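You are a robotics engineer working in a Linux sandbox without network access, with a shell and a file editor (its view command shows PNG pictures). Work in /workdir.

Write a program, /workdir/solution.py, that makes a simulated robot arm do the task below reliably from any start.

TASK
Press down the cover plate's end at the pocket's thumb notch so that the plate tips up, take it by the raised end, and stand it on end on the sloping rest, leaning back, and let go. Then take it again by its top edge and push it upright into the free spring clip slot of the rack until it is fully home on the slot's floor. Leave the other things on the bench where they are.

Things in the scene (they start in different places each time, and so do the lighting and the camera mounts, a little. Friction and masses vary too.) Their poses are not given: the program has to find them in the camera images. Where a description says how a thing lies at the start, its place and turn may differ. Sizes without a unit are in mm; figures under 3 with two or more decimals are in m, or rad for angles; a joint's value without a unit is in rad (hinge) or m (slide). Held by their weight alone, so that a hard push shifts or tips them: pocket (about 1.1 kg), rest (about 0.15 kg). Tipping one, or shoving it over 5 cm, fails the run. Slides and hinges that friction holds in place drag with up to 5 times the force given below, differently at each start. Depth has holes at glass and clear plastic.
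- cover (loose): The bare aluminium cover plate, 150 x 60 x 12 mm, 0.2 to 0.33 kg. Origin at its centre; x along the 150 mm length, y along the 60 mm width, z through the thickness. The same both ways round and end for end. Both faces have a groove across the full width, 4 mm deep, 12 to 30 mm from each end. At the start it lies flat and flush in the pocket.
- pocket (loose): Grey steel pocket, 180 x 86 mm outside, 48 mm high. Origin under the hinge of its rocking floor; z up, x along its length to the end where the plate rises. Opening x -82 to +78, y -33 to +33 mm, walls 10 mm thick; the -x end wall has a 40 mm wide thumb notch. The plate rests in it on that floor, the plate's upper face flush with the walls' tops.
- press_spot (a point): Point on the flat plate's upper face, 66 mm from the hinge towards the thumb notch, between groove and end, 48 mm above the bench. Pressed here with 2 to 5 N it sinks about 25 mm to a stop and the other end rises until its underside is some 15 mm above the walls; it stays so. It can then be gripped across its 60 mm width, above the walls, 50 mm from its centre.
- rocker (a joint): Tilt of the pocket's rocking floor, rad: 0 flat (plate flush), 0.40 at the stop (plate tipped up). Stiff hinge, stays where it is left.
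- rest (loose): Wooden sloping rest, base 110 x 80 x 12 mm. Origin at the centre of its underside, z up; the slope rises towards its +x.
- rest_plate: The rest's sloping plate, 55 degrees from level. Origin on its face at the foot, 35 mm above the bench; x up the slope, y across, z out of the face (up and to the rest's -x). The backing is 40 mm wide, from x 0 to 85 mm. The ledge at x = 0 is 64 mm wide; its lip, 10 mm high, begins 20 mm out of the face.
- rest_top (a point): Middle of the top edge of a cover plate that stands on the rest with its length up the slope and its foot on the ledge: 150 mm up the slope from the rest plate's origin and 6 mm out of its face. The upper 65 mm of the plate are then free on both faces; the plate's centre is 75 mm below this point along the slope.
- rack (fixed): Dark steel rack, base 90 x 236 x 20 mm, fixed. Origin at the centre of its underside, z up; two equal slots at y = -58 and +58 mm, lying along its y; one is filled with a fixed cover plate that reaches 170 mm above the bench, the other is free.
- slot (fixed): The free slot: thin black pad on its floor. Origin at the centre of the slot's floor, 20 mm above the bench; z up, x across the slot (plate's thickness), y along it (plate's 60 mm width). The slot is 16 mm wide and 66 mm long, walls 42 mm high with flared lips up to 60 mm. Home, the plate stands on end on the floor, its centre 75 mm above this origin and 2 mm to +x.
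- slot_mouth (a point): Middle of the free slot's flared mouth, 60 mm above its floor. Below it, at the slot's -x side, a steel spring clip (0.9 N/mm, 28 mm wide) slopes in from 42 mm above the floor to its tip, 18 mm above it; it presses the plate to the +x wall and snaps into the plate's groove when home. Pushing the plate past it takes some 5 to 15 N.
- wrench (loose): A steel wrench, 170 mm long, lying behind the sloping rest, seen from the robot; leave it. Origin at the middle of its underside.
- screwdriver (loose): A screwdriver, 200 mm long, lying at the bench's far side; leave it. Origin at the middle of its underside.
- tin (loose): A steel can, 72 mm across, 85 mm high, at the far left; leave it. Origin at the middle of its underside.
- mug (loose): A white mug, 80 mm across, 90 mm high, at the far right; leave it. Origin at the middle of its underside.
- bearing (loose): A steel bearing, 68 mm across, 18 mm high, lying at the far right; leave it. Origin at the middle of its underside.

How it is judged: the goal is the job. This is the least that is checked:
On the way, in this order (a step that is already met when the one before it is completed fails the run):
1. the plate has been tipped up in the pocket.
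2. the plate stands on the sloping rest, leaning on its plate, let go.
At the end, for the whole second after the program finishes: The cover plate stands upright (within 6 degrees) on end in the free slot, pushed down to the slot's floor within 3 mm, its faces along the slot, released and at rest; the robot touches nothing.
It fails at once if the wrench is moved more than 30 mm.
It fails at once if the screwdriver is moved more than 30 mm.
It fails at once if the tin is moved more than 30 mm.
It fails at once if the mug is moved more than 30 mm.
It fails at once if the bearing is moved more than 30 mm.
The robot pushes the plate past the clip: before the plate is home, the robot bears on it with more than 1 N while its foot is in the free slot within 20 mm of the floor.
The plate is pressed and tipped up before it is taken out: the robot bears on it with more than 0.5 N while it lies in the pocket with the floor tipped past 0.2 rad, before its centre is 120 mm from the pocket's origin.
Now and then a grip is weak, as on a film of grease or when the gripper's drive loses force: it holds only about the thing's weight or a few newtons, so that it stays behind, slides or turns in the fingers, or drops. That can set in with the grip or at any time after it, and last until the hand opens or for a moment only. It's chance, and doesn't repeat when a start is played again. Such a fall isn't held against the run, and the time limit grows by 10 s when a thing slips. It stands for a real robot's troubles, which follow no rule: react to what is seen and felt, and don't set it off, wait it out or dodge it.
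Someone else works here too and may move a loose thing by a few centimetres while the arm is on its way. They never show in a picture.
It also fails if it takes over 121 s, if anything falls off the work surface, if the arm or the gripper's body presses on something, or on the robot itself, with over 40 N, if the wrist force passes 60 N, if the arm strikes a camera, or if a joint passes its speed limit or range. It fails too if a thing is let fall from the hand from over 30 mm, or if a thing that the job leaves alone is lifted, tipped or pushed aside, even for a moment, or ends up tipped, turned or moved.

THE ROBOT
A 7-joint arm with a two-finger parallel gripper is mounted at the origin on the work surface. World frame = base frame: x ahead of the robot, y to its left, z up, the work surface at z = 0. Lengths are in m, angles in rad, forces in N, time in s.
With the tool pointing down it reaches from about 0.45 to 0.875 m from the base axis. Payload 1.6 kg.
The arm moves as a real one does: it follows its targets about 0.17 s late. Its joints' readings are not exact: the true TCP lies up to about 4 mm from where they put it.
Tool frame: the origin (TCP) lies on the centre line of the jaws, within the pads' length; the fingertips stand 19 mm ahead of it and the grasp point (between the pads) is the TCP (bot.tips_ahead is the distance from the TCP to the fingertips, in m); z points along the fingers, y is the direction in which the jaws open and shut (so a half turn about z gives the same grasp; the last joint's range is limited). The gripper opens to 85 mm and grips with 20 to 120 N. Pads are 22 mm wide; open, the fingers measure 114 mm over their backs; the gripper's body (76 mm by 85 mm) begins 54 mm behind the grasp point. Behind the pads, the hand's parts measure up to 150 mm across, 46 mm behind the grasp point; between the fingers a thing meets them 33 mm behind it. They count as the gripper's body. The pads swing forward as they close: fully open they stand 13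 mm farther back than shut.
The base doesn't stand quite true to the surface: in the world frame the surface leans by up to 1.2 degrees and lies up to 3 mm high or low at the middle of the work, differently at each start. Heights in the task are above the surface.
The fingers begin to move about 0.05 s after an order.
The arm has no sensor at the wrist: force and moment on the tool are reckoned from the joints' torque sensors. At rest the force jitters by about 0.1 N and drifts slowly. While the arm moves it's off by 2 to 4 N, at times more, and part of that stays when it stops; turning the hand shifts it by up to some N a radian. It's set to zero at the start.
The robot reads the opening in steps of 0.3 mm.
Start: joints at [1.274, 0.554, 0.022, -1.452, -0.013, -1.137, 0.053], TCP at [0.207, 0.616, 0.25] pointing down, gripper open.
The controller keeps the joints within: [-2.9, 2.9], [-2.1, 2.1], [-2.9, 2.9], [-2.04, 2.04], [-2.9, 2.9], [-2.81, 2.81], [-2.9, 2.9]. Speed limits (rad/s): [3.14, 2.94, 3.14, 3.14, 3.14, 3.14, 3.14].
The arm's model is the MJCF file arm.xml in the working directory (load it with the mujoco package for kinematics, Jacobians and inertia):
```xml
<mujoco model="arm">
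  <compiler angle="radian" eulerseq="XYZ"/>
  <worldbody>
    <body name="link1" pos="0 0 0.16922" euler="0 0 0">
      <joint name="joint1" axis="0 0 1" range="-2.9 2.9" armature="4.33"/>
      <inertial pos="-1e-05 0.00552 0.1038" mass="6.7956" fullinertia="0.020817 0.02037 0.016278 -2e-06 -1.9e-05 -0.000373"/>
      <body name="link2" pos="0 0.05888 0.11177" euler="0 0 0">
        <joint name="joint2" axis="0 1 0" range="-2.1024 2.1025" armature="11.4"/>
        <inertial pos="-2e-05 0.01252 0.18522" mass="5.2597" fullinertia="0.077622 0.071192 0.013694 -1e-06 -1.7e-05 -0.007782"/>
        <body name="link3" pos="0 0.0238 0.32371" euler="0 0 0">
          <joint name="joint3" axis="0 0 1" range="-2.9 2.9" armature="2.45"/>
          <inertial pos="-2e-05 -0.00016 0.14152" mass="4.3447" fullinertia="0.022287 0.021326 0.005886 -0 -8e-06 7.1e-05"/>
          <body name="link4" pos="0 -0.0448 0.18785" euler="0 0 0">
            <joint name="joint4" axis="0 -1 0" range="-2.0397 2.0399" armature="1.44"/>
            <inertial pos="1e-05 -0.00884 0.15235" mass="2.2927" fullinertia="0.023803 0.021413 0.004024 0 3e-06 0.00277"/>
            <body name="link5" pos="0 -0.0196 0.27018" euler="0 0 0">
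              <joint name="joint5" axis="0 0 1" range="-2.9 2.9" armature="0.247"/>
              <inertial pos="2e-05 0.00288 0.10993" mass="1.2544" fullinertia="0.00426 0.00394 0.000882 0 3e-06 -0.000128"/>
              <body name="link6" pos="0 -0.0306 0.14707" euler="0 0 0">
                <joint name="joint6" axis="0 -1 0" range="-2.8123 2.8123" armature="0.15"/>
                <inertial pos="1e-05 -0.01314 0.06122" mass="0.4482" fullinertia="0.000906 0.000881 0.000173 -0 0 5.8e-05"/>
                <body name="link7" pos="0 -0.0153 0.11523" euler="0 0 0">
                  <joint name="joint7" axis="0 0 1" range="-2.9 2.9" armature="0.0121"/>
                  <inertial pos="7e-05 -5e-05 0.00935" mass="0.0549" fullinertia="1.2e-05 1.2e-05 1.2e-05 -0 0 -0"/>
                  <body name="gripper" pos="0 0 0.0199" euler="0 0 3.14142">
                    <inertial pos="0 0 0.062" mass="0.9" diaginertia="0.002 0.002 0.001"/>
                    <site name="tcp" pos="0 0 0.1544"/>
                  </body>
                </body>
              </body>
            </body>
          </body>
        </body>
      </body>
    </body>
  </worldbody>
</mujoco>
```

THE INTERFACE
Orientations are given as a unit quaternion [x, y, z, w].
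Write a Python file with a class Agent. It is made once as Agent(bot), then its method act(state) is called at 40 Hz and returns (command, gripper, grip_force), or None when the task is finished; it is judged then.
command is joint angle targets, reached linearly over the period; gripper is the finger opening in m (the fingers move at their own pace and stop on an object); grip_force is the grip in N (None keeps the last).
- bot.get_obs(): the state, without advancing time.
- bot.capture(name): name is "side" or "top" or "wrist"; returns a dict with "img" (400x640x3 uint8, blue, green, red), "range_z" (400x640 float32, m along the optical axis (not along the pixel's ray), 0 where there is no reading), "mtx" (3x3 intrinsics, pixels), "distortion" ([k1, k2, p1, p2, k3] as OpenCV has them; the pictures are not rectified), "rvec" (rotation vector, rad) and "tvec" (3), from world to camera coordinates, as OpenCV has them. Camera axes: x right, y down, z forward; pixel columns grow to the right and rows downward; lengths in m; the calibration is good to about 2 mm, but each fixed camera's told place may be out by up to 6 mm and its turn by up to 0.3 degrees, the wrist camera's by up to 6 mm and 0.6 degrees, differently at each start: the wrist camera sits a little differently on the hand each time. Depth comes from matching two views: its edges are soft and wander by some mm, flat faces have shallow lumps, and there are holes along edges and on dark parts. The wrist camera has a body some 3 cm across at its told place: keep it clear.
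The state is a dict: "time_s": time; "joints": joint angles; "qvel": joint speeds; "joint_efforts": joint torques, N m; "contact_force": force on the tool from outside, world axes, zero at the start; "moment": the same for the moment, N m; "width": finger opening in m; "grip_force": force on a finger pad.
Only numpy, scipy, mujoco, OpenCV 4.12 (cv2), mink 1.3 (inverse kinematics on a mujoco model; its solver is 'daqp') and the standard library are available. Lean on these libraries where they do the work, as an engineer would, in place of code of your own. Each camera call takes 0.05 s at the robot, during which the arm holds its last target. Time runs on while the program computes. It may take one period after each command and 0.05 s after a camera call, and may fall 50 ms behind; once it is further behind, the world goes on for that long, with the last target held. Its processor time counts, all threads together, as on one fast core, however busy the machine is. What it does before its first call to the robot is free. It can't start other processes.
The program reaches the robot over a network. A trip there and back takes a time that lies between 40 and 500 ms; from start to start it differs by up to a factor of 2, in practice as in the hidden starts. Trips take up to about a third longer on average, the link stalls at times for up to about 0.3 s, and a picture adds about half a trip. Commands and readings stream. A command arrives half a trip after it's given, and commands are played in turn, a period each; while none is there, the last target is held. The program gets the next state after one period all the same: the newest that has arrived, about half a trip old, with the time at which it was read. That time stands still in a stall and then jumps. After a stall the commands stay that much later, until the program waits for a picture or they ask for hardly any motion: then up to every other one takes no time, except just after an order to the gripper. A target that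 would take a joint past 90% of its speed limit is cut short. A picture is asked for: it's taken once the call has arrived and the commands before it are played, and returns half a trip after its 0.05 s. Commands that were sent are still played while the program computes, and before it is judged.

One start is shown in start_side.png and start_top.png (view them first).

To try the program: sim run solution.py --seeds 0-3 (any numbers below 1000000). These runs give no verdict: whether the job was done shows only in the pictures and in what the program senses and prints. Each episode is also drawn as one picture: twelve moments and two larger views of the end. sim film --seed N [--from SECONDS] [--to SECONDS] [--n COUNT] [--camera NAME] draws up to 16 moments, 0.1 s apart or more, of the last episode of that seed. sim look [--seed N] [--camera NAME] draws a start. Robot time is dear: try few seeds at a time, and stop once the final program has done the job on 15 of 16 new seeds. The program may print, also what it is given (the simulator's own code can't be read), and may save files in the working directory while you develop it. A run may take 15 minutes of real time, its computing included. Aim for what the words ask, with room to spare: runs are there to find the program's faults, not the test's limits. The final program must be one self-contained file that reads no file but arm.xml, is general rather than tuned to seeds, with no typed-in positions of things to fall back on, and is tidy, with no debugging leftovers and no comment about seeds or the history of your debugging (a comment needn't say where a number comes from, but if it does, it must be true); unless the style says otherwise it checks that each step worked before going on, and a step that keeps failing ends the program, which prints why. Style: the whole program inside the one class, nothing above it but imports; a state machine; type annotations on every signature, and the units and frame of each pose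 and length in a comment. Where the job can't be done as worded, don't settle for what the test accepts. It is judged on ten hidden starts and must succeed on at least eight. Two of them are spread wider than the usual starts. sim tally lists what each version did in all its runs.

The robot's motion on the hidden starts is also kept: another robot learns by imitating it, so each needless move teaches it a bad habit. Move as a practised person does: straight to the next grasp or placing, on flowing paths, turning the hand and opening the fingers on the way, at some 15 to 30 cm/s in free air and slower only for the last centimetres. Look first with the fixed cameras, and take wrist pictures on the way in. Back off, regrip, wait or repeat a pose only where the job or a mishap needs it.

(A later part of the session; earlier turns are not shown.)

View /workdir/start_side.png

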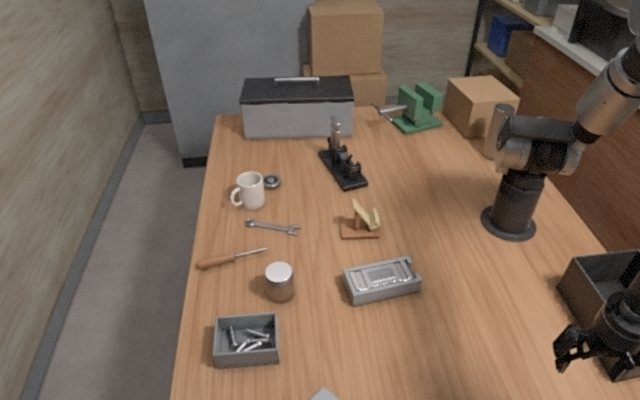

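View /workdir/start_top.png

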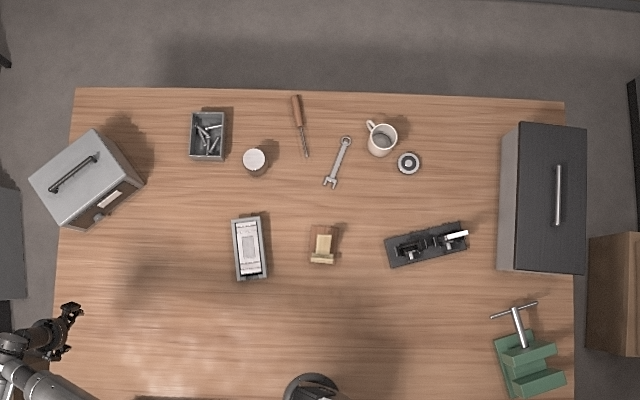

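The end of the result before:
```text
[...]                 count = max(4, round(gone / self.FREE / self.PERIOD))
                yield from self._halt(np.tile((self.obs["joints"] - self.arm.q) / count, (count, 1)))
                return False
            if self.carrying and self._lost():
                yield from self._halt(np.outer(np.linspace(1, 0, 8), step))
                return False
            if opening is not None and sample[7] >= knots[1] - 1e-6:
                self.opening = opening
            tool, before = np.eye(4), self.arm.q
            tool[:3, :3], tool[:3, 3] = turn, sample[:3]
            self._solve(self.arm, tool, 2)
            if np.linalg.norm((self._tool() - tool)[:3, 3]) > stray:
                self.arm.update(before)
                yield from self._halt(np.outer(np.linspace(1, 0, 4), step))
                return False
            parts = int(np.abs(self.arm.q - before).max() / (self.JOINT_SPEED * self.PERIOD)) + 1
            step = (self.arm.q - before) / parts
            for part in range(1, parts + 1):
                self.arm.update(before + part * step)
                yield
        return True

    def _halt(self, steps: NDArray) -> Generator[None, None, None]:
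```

```bash
cd /workdir && cat > /tmp/e.py <<'E'
import sys; sys.path.insert(0,'dev')
from ed import *
edit([('''        # Readings come late: on leaving a contact they still show it for a while.
        # Time (s) for which they are ignored, force (N) that stops the move, and distance (m) off the route.
        deaf, force, stray = (0.0, force, 0.004) if force is not None else (1.0, 28.0, np.inf)
''','''        # Readings come late: on leaving a contact they still show it for a while.
        deaf, force, stray = (0.0, force, 0.004) if force is not None else (1.0, 28.0, np.inf)    # s, N, m
''')])
E
python /tmp/e.py; sim run solution.py --seeds 300-303 && python dev/ends.py 300 301 302 303
```

View /workdir/pics/ends.png

```text
seed 300: ran (28.95 s, 0.49 s of it while the program computed)
  peaks (forces smoothed over 0.04 s; joint_speed as a share of its limit): {'wrist_N': 12.07, 'joint_speed': 0.54}; upsets: ['rest was moved 15 mm at 3.9 s']
  printed:
    The plate is home in the slot.
seed 301: ran (27.08 s, 0.48 s of it while the program computed)
  peaks (forces smoothed over 0.04 s; joint_speed as a share of its limit): {'wrist_N': 14.47, 'joint_speed': 0.46}; upsets: ['rest was moved 23 mm at 3.3 s']
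  printed:
    The plate is home in the slot.
seed 302: ran (31.19 s, 0.65 s of it while the program computed)
  peaks (forces smoothed over 0.04 s; joint_speed as a share of its limit): {'wrist_N': 14.06, 'joint_speed': 0.54}
  printed:
    The plate is home in the slot.
seed 303: ran (30.41 s, 0.62 s of it while the program computed)
  peaks (forces smoothed over 0.04 s; joint_speed as a share of its limit): {'wrist_N': 10.45, 'joint_speed': 0.53}
  printed:
    The plate is home in the slot.
seed 300 drawn, picture: /workdir/pics/film_60_300.png
seed 301 drawn, picture: /workdir/pics/film_60_301.png
seed 302 drawn, picture: /workdir/pics/film_60_302.png
seed 303 drawn, picture: /workdir/pics/film_60_303.png
4 run
```

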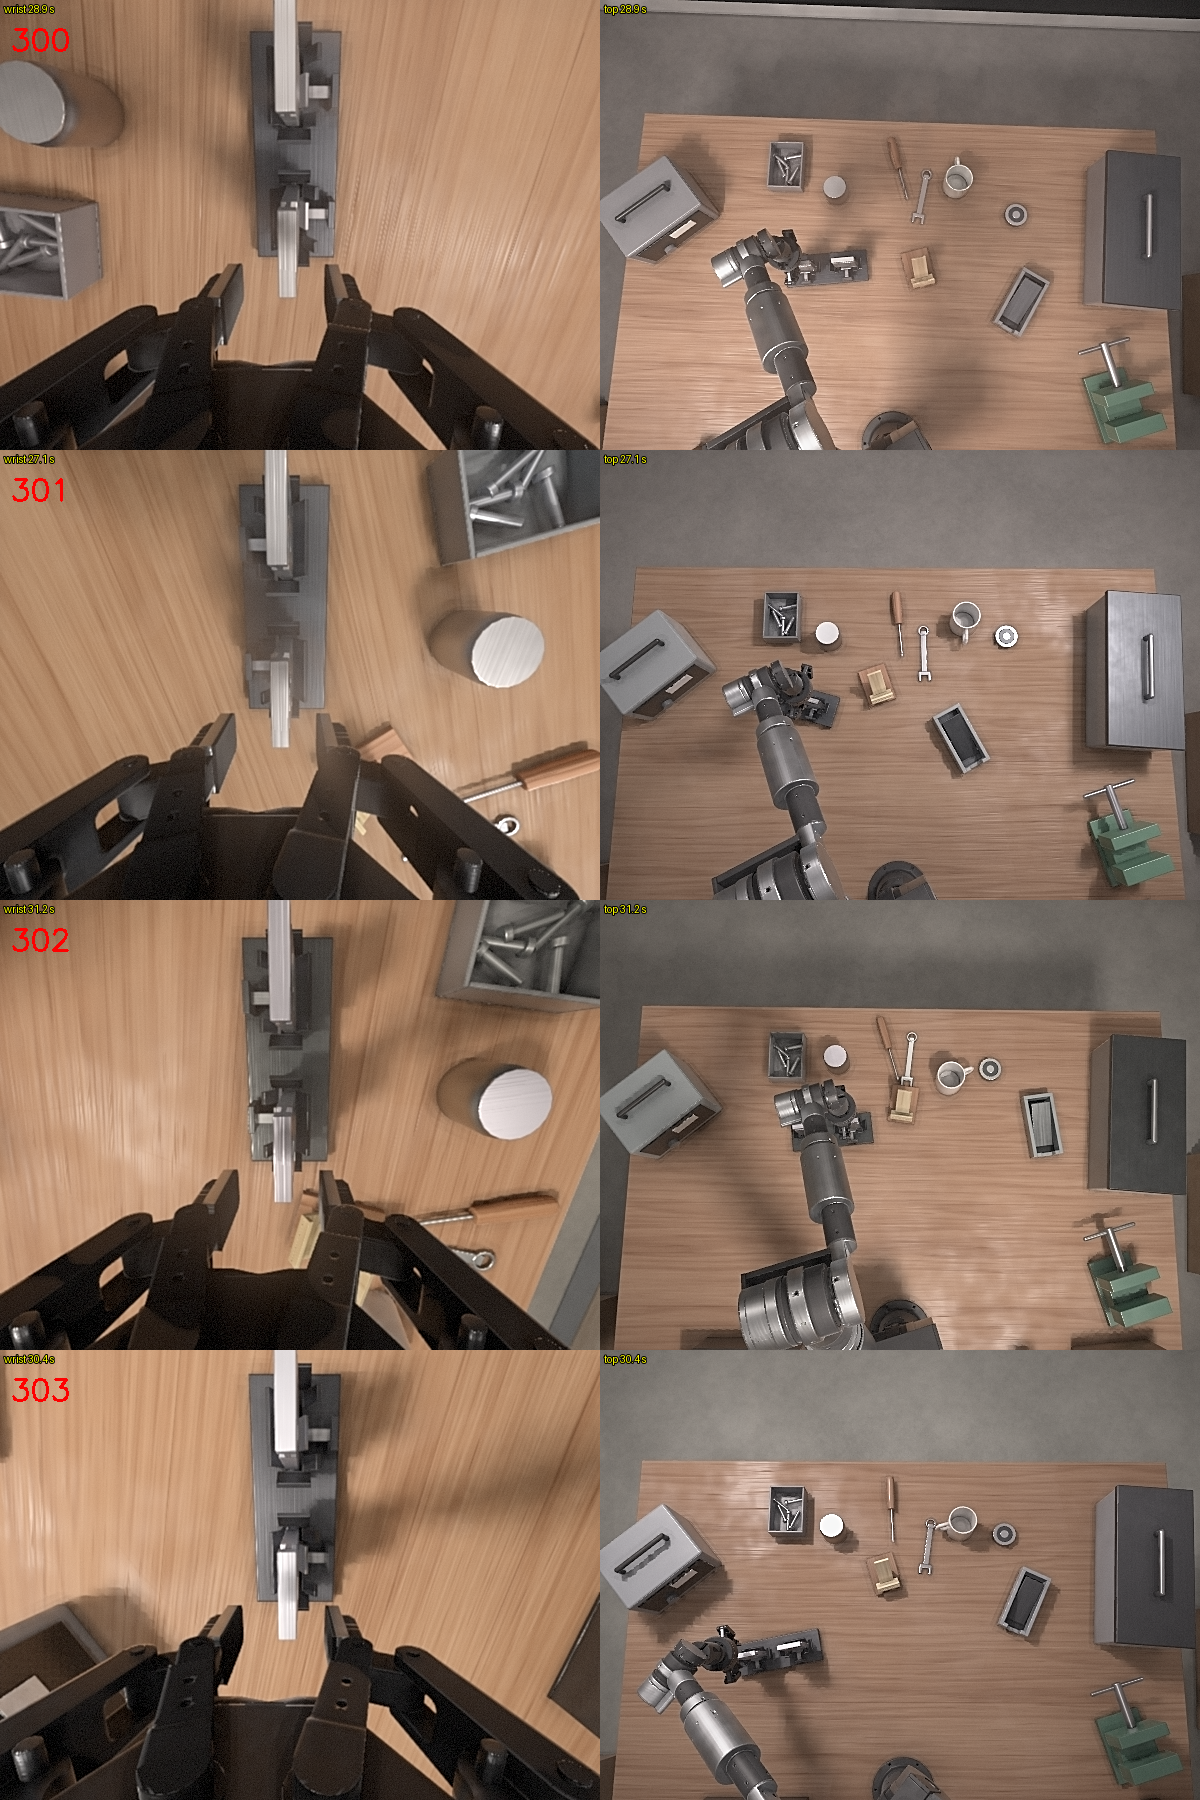

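```bash
cd /workdir && sim run solution.py --seeds 304-307 && python dev/ends.py 304 305 306 307; sim tally | tail -1
```

View /workdir/pics/ends.png

```text
seed 304: ran (29.19 s, 0.38 s of it while the program computed)
  peaks (forces smoothed over 0.04 s; joint_speed as a share of its limit): {'wrist_N': 9.17, 'joint_speed': 0.53}
  printed:
    The plate is home in the slot.
seed 305: ran (29.39 s, 0.38 s of it while the program computed)
  peaks (forces smoothed over 0.04 s; joint_speed as a share of its limit): {'wrist_N': 15.37, 'joint_speed': 0.46}; upsets: ['rest was moved 32 mm at 3.3 s']
  printed:
    The plate is home in the slot.
seed 306: ran (29.97 s, 0.47 s of it while the program computed)
  peaks (forces smoothed over 0.04 s; joint_speed as a share of its limit): {'wrist_N': 13.06, 'joint_speed': 0.58}; upsets: ['rest was moved 31 mm at 4.0 s']
  printed:
    The plate is home in the slot.
seed 307: ran (30.2 s, 0.42 s of it while the program computed)
  peaks (forces smoothed over 0.04 s; joint_speed as a share of its limit): {'wrist_N': 10.33, 'joint_speed': 0.47}
  printed:
    The plate is home in the slot.
seed 304 drawn, picture: /workdir/pics/film_64_304.png
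seed 305 drawn, picture: /workdir/pics/film_64_305.png
seed 306 drawn, picture: /workdir/pics/film_64_306.png
seed 307 drawn, picture: /workdir/pics/film_64_307.png
4 run
version 19, solution.py as it stands: 8 runs, on seeds 300-307; peak wrist force 15 N, highest fall 0 mm, largest shift of a thing to be left alone 2 mm
```

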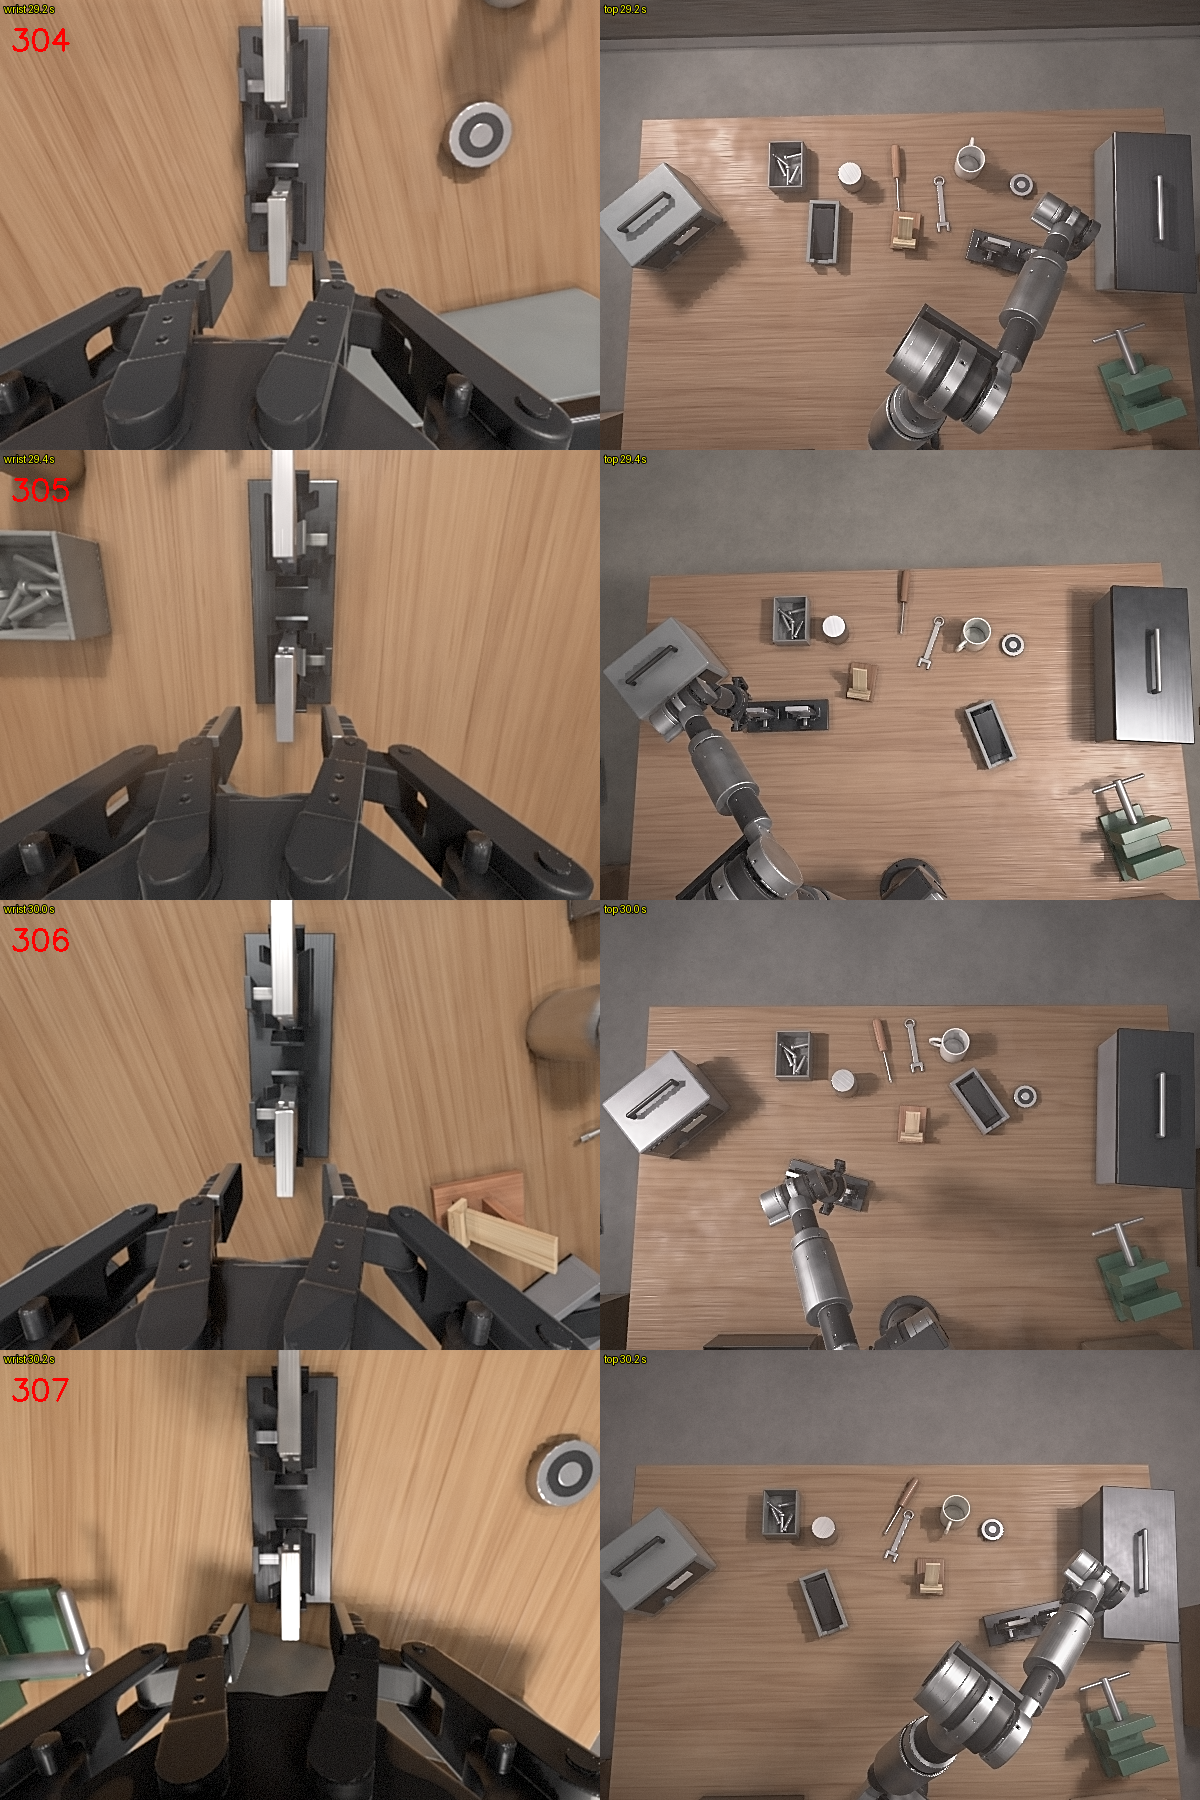

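```bash
cd /workdir && sim run solution.py --seeds 308-311 && python dev/ends.py 308 309 310 311; sim tally | tail -1
```

View /workdir/pics/ends.png

```text
seed 308: ran (30.12 s, 0.42 s of it while the program computed)
  peaks (forces smoothed over 0.04 s; joint_speed as a share of its limit): {'wrist_N': 11.66, 'joint_speed': 0.41}; upsets: ['rest was moved 21 mm at 3.8 s']
  printed:
    The plate is home in the slot.
seed 309: ran (28.17 s, 0.41 s of it while the program computed)
  peaks (forces smoothed over 0.04 s; joint_speed as a share of its limit): {'wrist_N': 9.01, 'joint_speed': 0.46}
  printed:
    The plate is home in the slot.
seed 310: ran (26.35 s, 0.39 s of it while the program computed)
  peaks (forces smoothed over 0.04 s; joint_speed as a share of its limit): {'wrist_N': 12.29, 'joint_speed': 0.49}
  printed:
    The plate is home in the slot.
seed 311: ran (26.68 s, 0.45 s of it while the program computed)
  peaks (forces smoothed over 0.04 s; joint_speed as a share of its limit): {'wrist_N': 18.78, 'joint_speed': 0.59}
  printed:
    The plate is home in the slot.
seed 308 drawn, picture: /workdir/pics/film_68_308.png
seed 309 drawn, picture: /workdir/pics/film_68_309.png
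seed 310 drawn, picture: /workdir/pics/film_68_310.png
seed 311 drawn, picture: /workdir/pics/film_68_311.png
4 run
version 19, solution.py as it stands: 12 runs, on seeds 300-311; peak wrist force 19 N, highest fall 0 mm, largest shift of a thing to be left alone 2 mm
```

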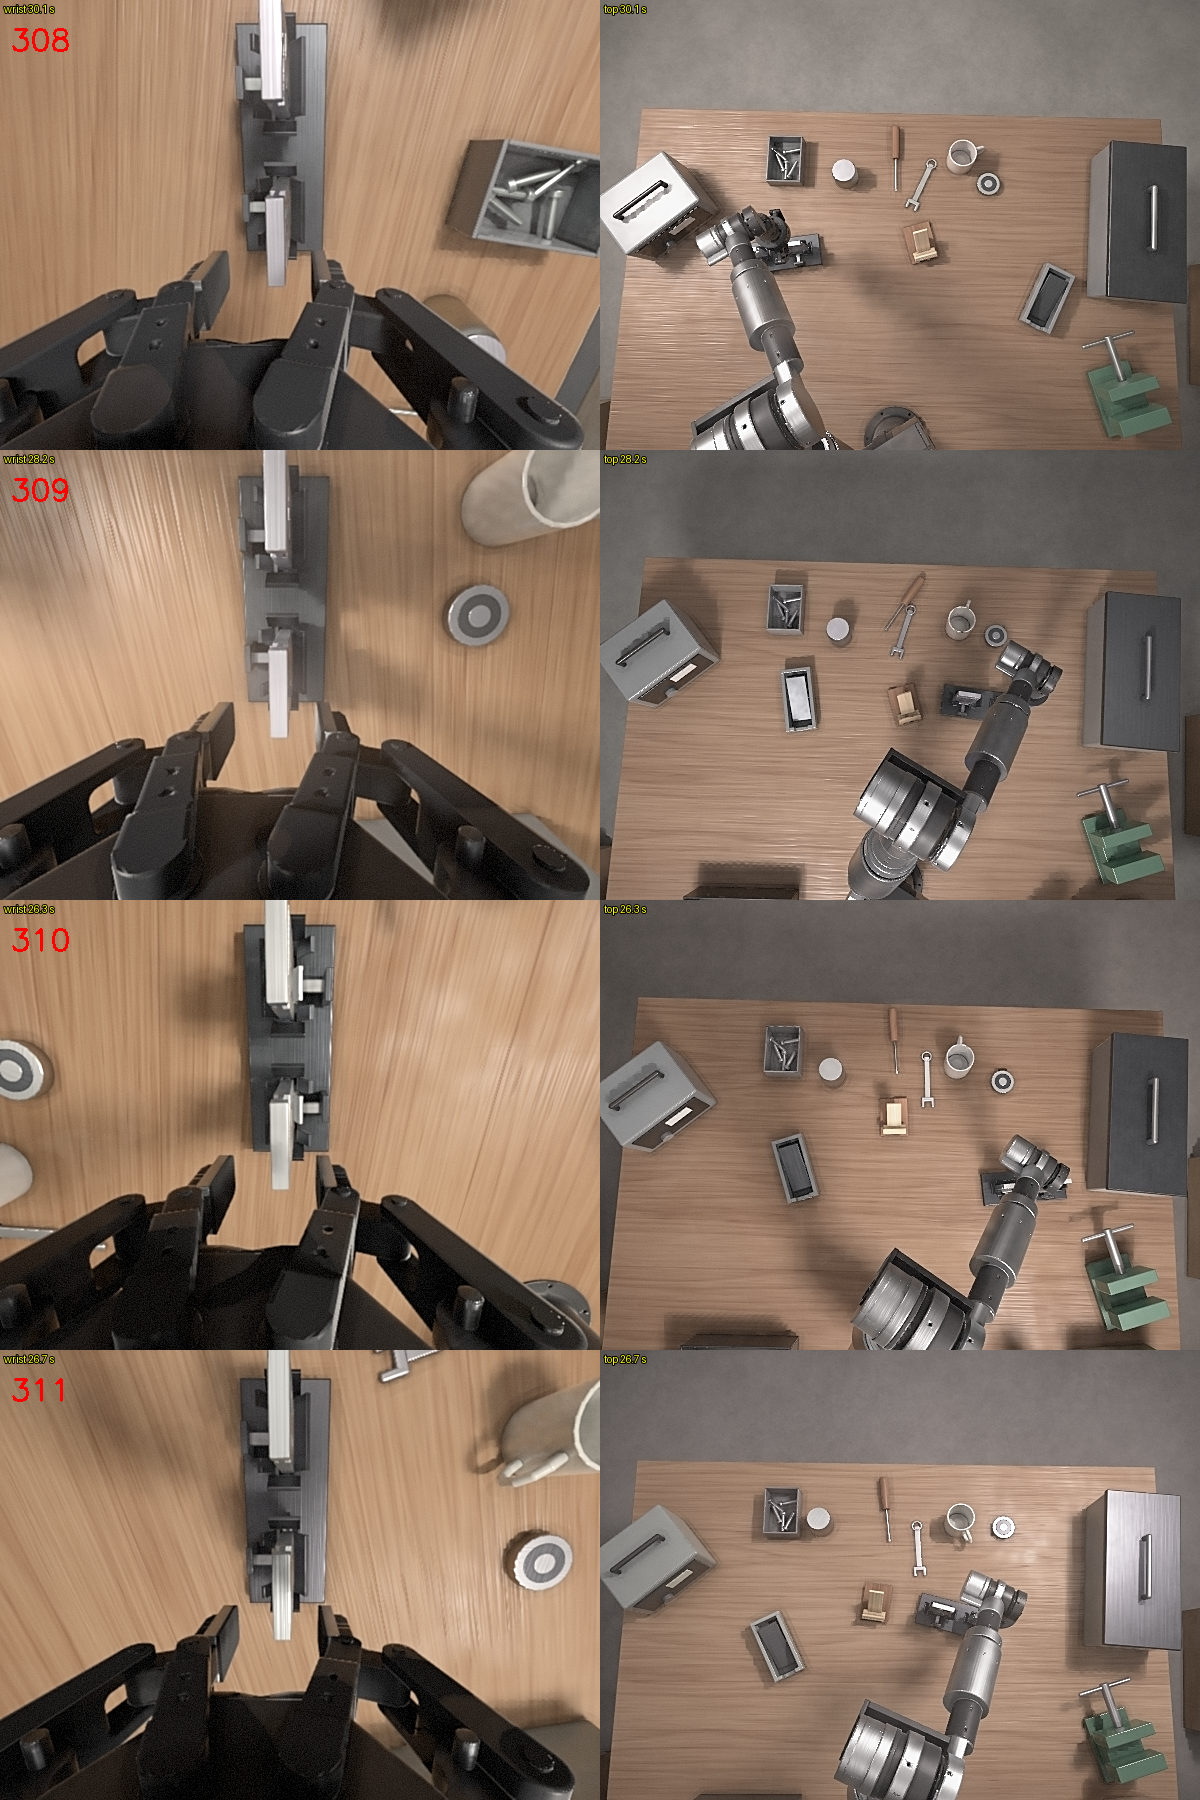

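```bash
cd /workdir && sim run solution.py --seeds 312-315 && python dev/ends.py 312 313 314 315; sim tally | tail -1; sim film --seed 302 --from 15 --to 24 --n 16 --camera wrist; sim film --seed 304 --from 12.5 --to 21.5 --n 16 --camera wrist
```

View /workdir/pics/ends.png

```text
seed 312: ran (30.97 s, 0.5 s of it while the program computed)
  peaks (forces smoothed over 0.04 s; joint_speed as a share of its limit): {'wrist_N': 10.63, 'joint_speed': 0.55}; upsets: ['rest was moved 31 mm at 16.0 s']
  printed:
    The plate is home in the slot.
seed 313: ran (32.66 s, 0.76 s of it while the program computed)
  peaks (forces smoothed over 0.04 s; joint_speed as a share of its limit): {'wrist_N': 8.77, 'joint_speed': 0.45}; upsets: ['rest was moved 16 mm at 10.3 s']
  printed:
    19.7 s: the plate slipped out of the fingers; going to 'find'
    The plate is home in the slot.
seed 314: ran (30.27 s, 0.45 s of it while the program computed)
  peaks (forces smoothed over 0.04 s; joint_speed as a share of its limit): {'wrist_N': 12.78, 'joint_speed': 0.52}; upsets: ['rest was moved 18 mm at 3.7 s']
  printed:
    The plate is home in the slot.
seed 315: ran (29.5 s, 0.42 s of it while the program computed)
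  peaks (forces smoothed over 0.04 s; joint_speed as a share of its limit): {'wrist_N': 7.1, 'joint_speed': 0.57}
  printed:
    The plate is home in the slot.
seed 312 drawn, picture: /workdir/pics/film_72_312.png
seed 313 drawn, picture: /workdir/pics/film_72_313.png
seed 314 drawn, picture: /workdir/pics/film_72_314.png
seed 315 drawn, picture: /workdir/pics/film_72_315.png
4 run
version 19, solution.py as it stands: 16 runs, on seeds 300-315; peak wrist force 19 N, highest fall 0 mm, largest shift of a thing to be left alone 2 mm
picture: /workdir/pics/part_11_302.png
picture: /workdir/pics/part_12_304.png
```

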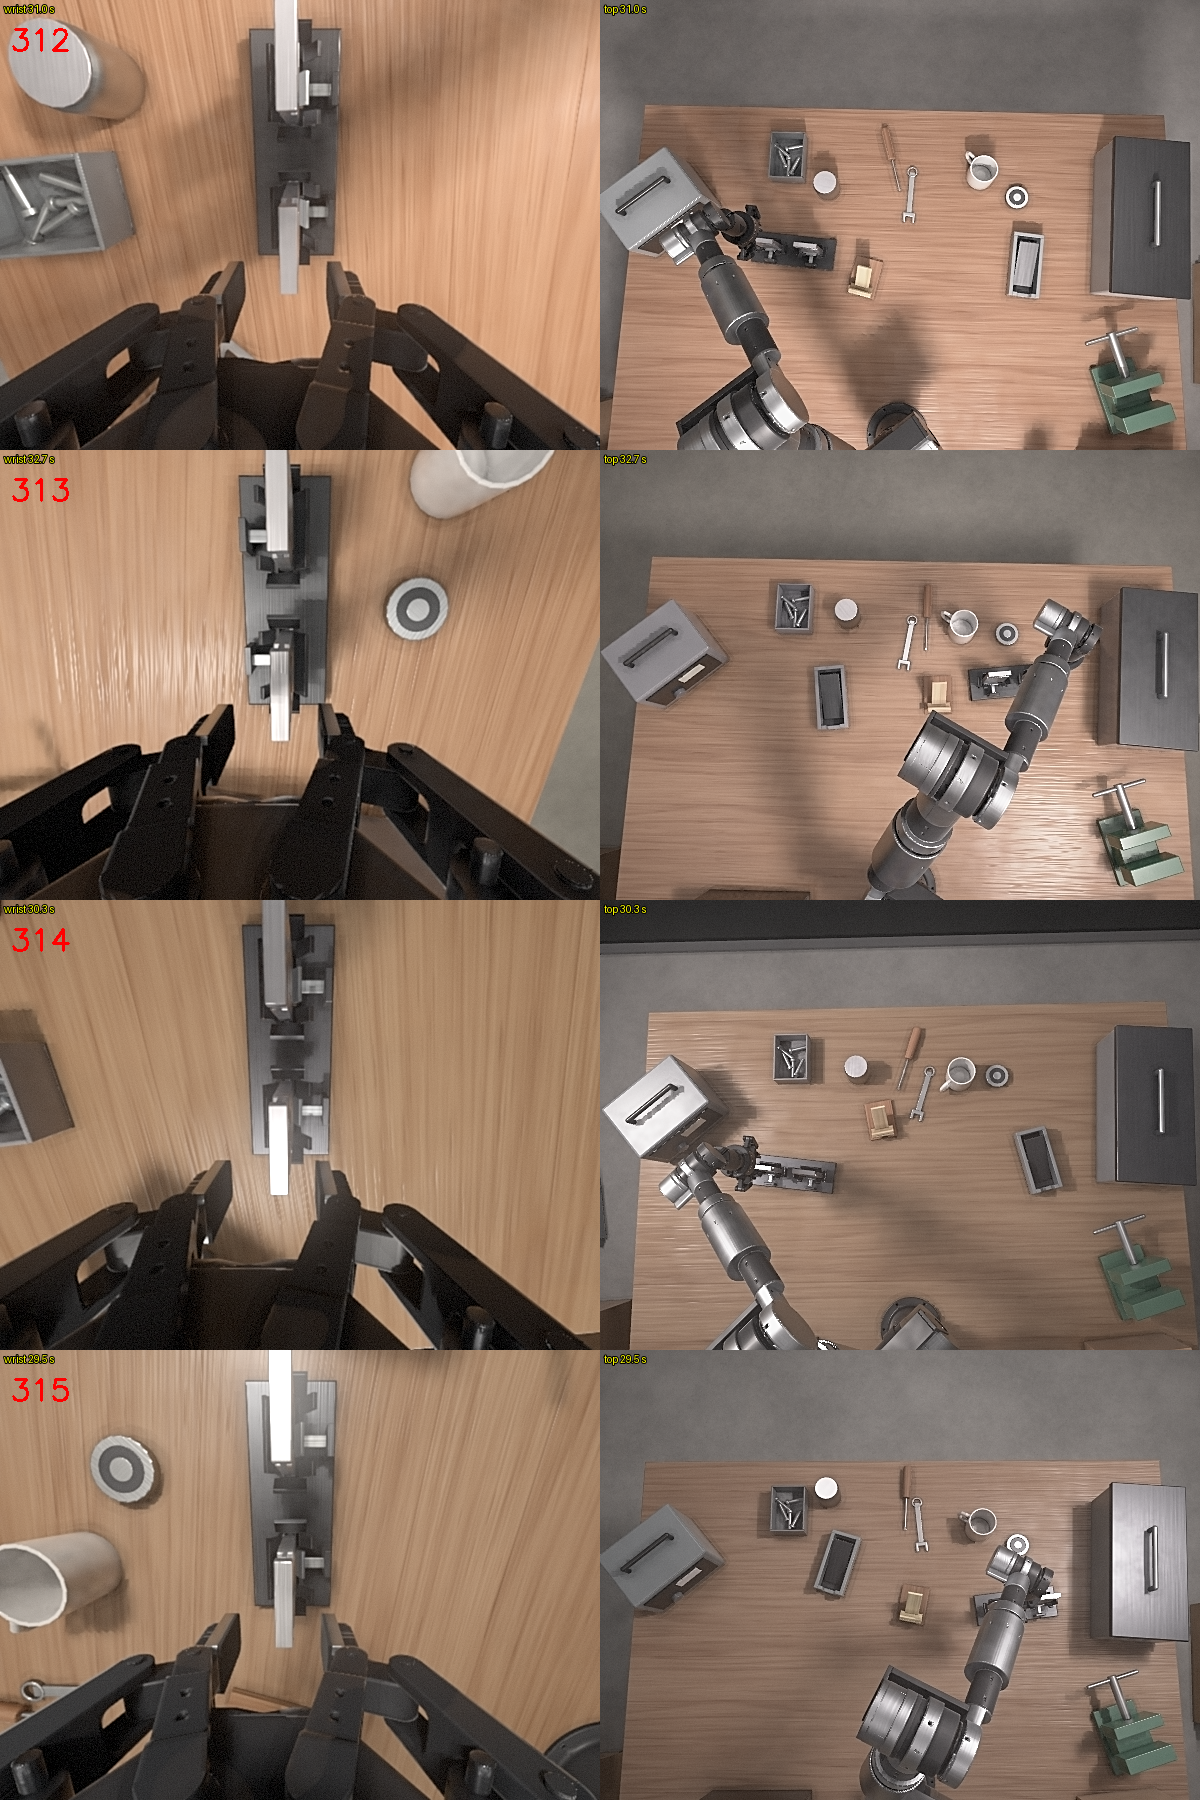

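View /workdir/pics/part_11_302.png

View /workdir/pics/part_12_304.png

```bash
cd /workdir && python - <<'E'
import re,ast
s=open('solution.py').read();t=ast.parse(s)
print([type(n).__name__ for n in t.body if not isinstance(n,(ast.Import,ast.ImportFrom))])
for n in ast.walk(t):
    if isinstance(n,ast.Lambda): print('lambda',n.lineno)
    if isinstance(n,ast.FunctionDef):
        if n.returns is None or any(a.annotation is None and a.arg not in('self','cls') for a in n.args.args): print('ann',n.name)
        if len(re.findall(r'\b'+n.name+r'\b',s))<2: print('unused',n.name)
E
grep -n -i -E "seed|debug|todo|open\(|print\(" solution.py; sim tally
```

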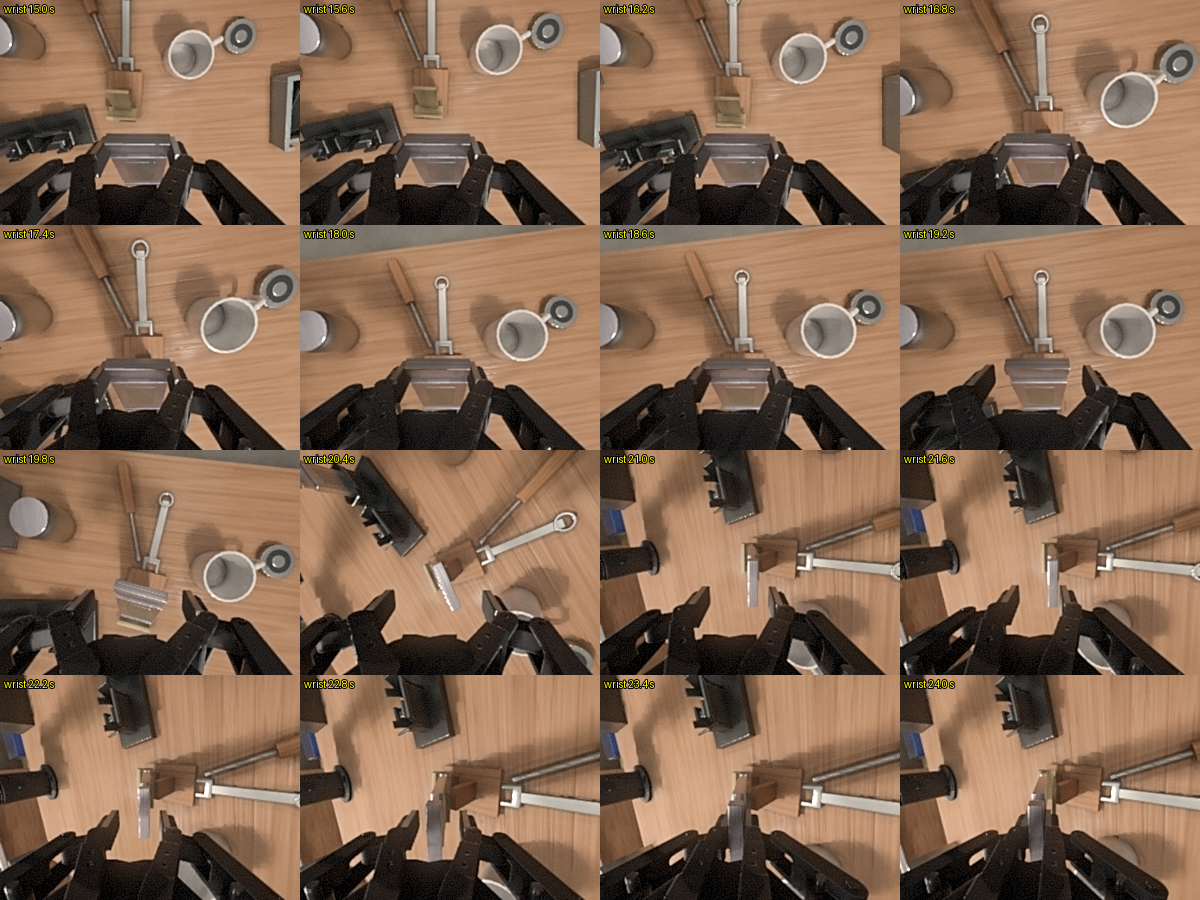

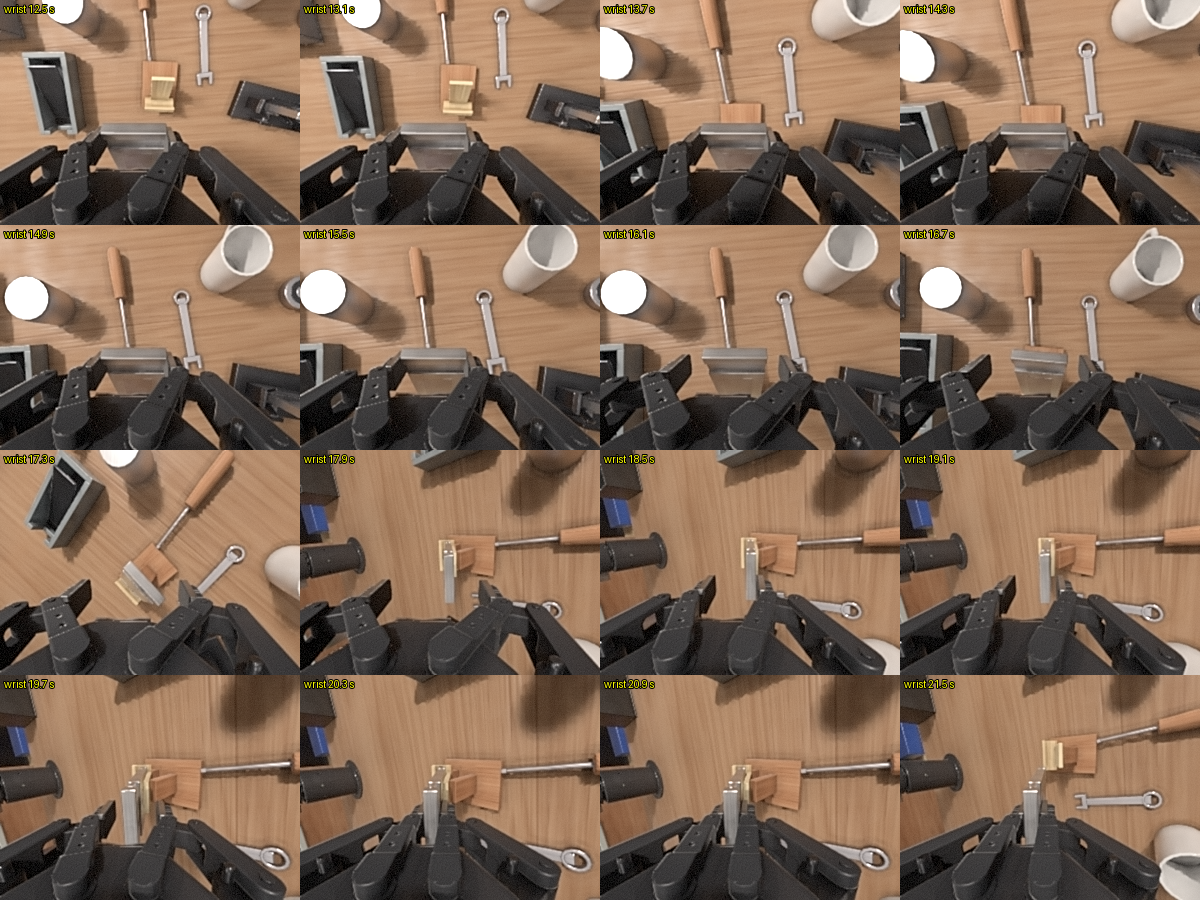

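```text
['ClassDef']
unused __init__
unused act
123:                print(f"Giving up: '{state}' keeps failing. Last trouble: {self.trouble}.")
126:        print("The plate is home in the slot.")
131:        print(f"{self.obs['time_s']:.1f} s: {trouble}; going to '{state}'")
1063:            seeds = points[self.rng.integers(len(points), size=60)]
1064:            around = [points[near] for near in KDTree(points).query_ball_point(seeds, 0.022)]
1066:            offsets = points - seeds[:, None]
versions 1-7: 21 runs
version 8, dev/logged.py: 4 runs, on seeds 0-2,7; peak wrist force 63 N, highest fall 93 mm, largest shift of a thing to be left alone 24 mm
version 9, dev/logged.py: 2 runs, on seeds 1-2; peak wrist force 12 N, highest fall 91 mm, largest shift of a thing to be left alone 0 mm
version 10, dev/logged.py: 1 runs, on seeds 12; peak wrist force 12 N, highest fall 0 mm, largest shift of a thing to be left alone 0 mm
version 11, dev/logged.py: 1 runs, on seeds 13; peak wrist force 12 N, highest fall 0 mm, largest shift of a thing to be left alone 0 mm
version 12, solution.py: 8 runs, on seeds 100-107; peak wrist force 18 N, highest fall 24 mm, largest shift of a thing to be left alone 1 mm
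version 13, dev/logged.py: 3 runs, on seeds 2,103,105; peak wrist force 12 N, highest fall 0 mm, largest shift of a thing to be left alone 0 mm
version 14, dev/logged.py: 3 runs, on seeds 2,103,105; peak wrist force 15 N, highest fall 0 mm, largest shift of a thing to be left alone 0 mm
version 15, dev/logged.py: 2 runs, on seeds 0,14; peak wrist force 29 N, highest fall 83 mm, largest shift of a thing to be left alone 25 mm
version 16, solution.py: 8 runs, on seeds 200-207; peak wrist force 61 N, highest fall 0 mm, largest shift of a thing to be left alone 0 mm
version 17, dev/logged.py: 1 runs, on seeds 205; peak wrist force 11 N, highest fall 0 mm, largest shift of a thing to be left alone 0 mm
version 18, dev/logged.py: 2 runs, on seeds 103,205; peak wrist force 12 N, highest fall 0 mm, largest shift of a thing to be left alone 0 mm
version 19, solution.py as it stands: 16 runs, on seeds 300-315; peak wrist force 19 N, highest fall 0 mm, largest shift of a thing to be left alone 2 mm
```

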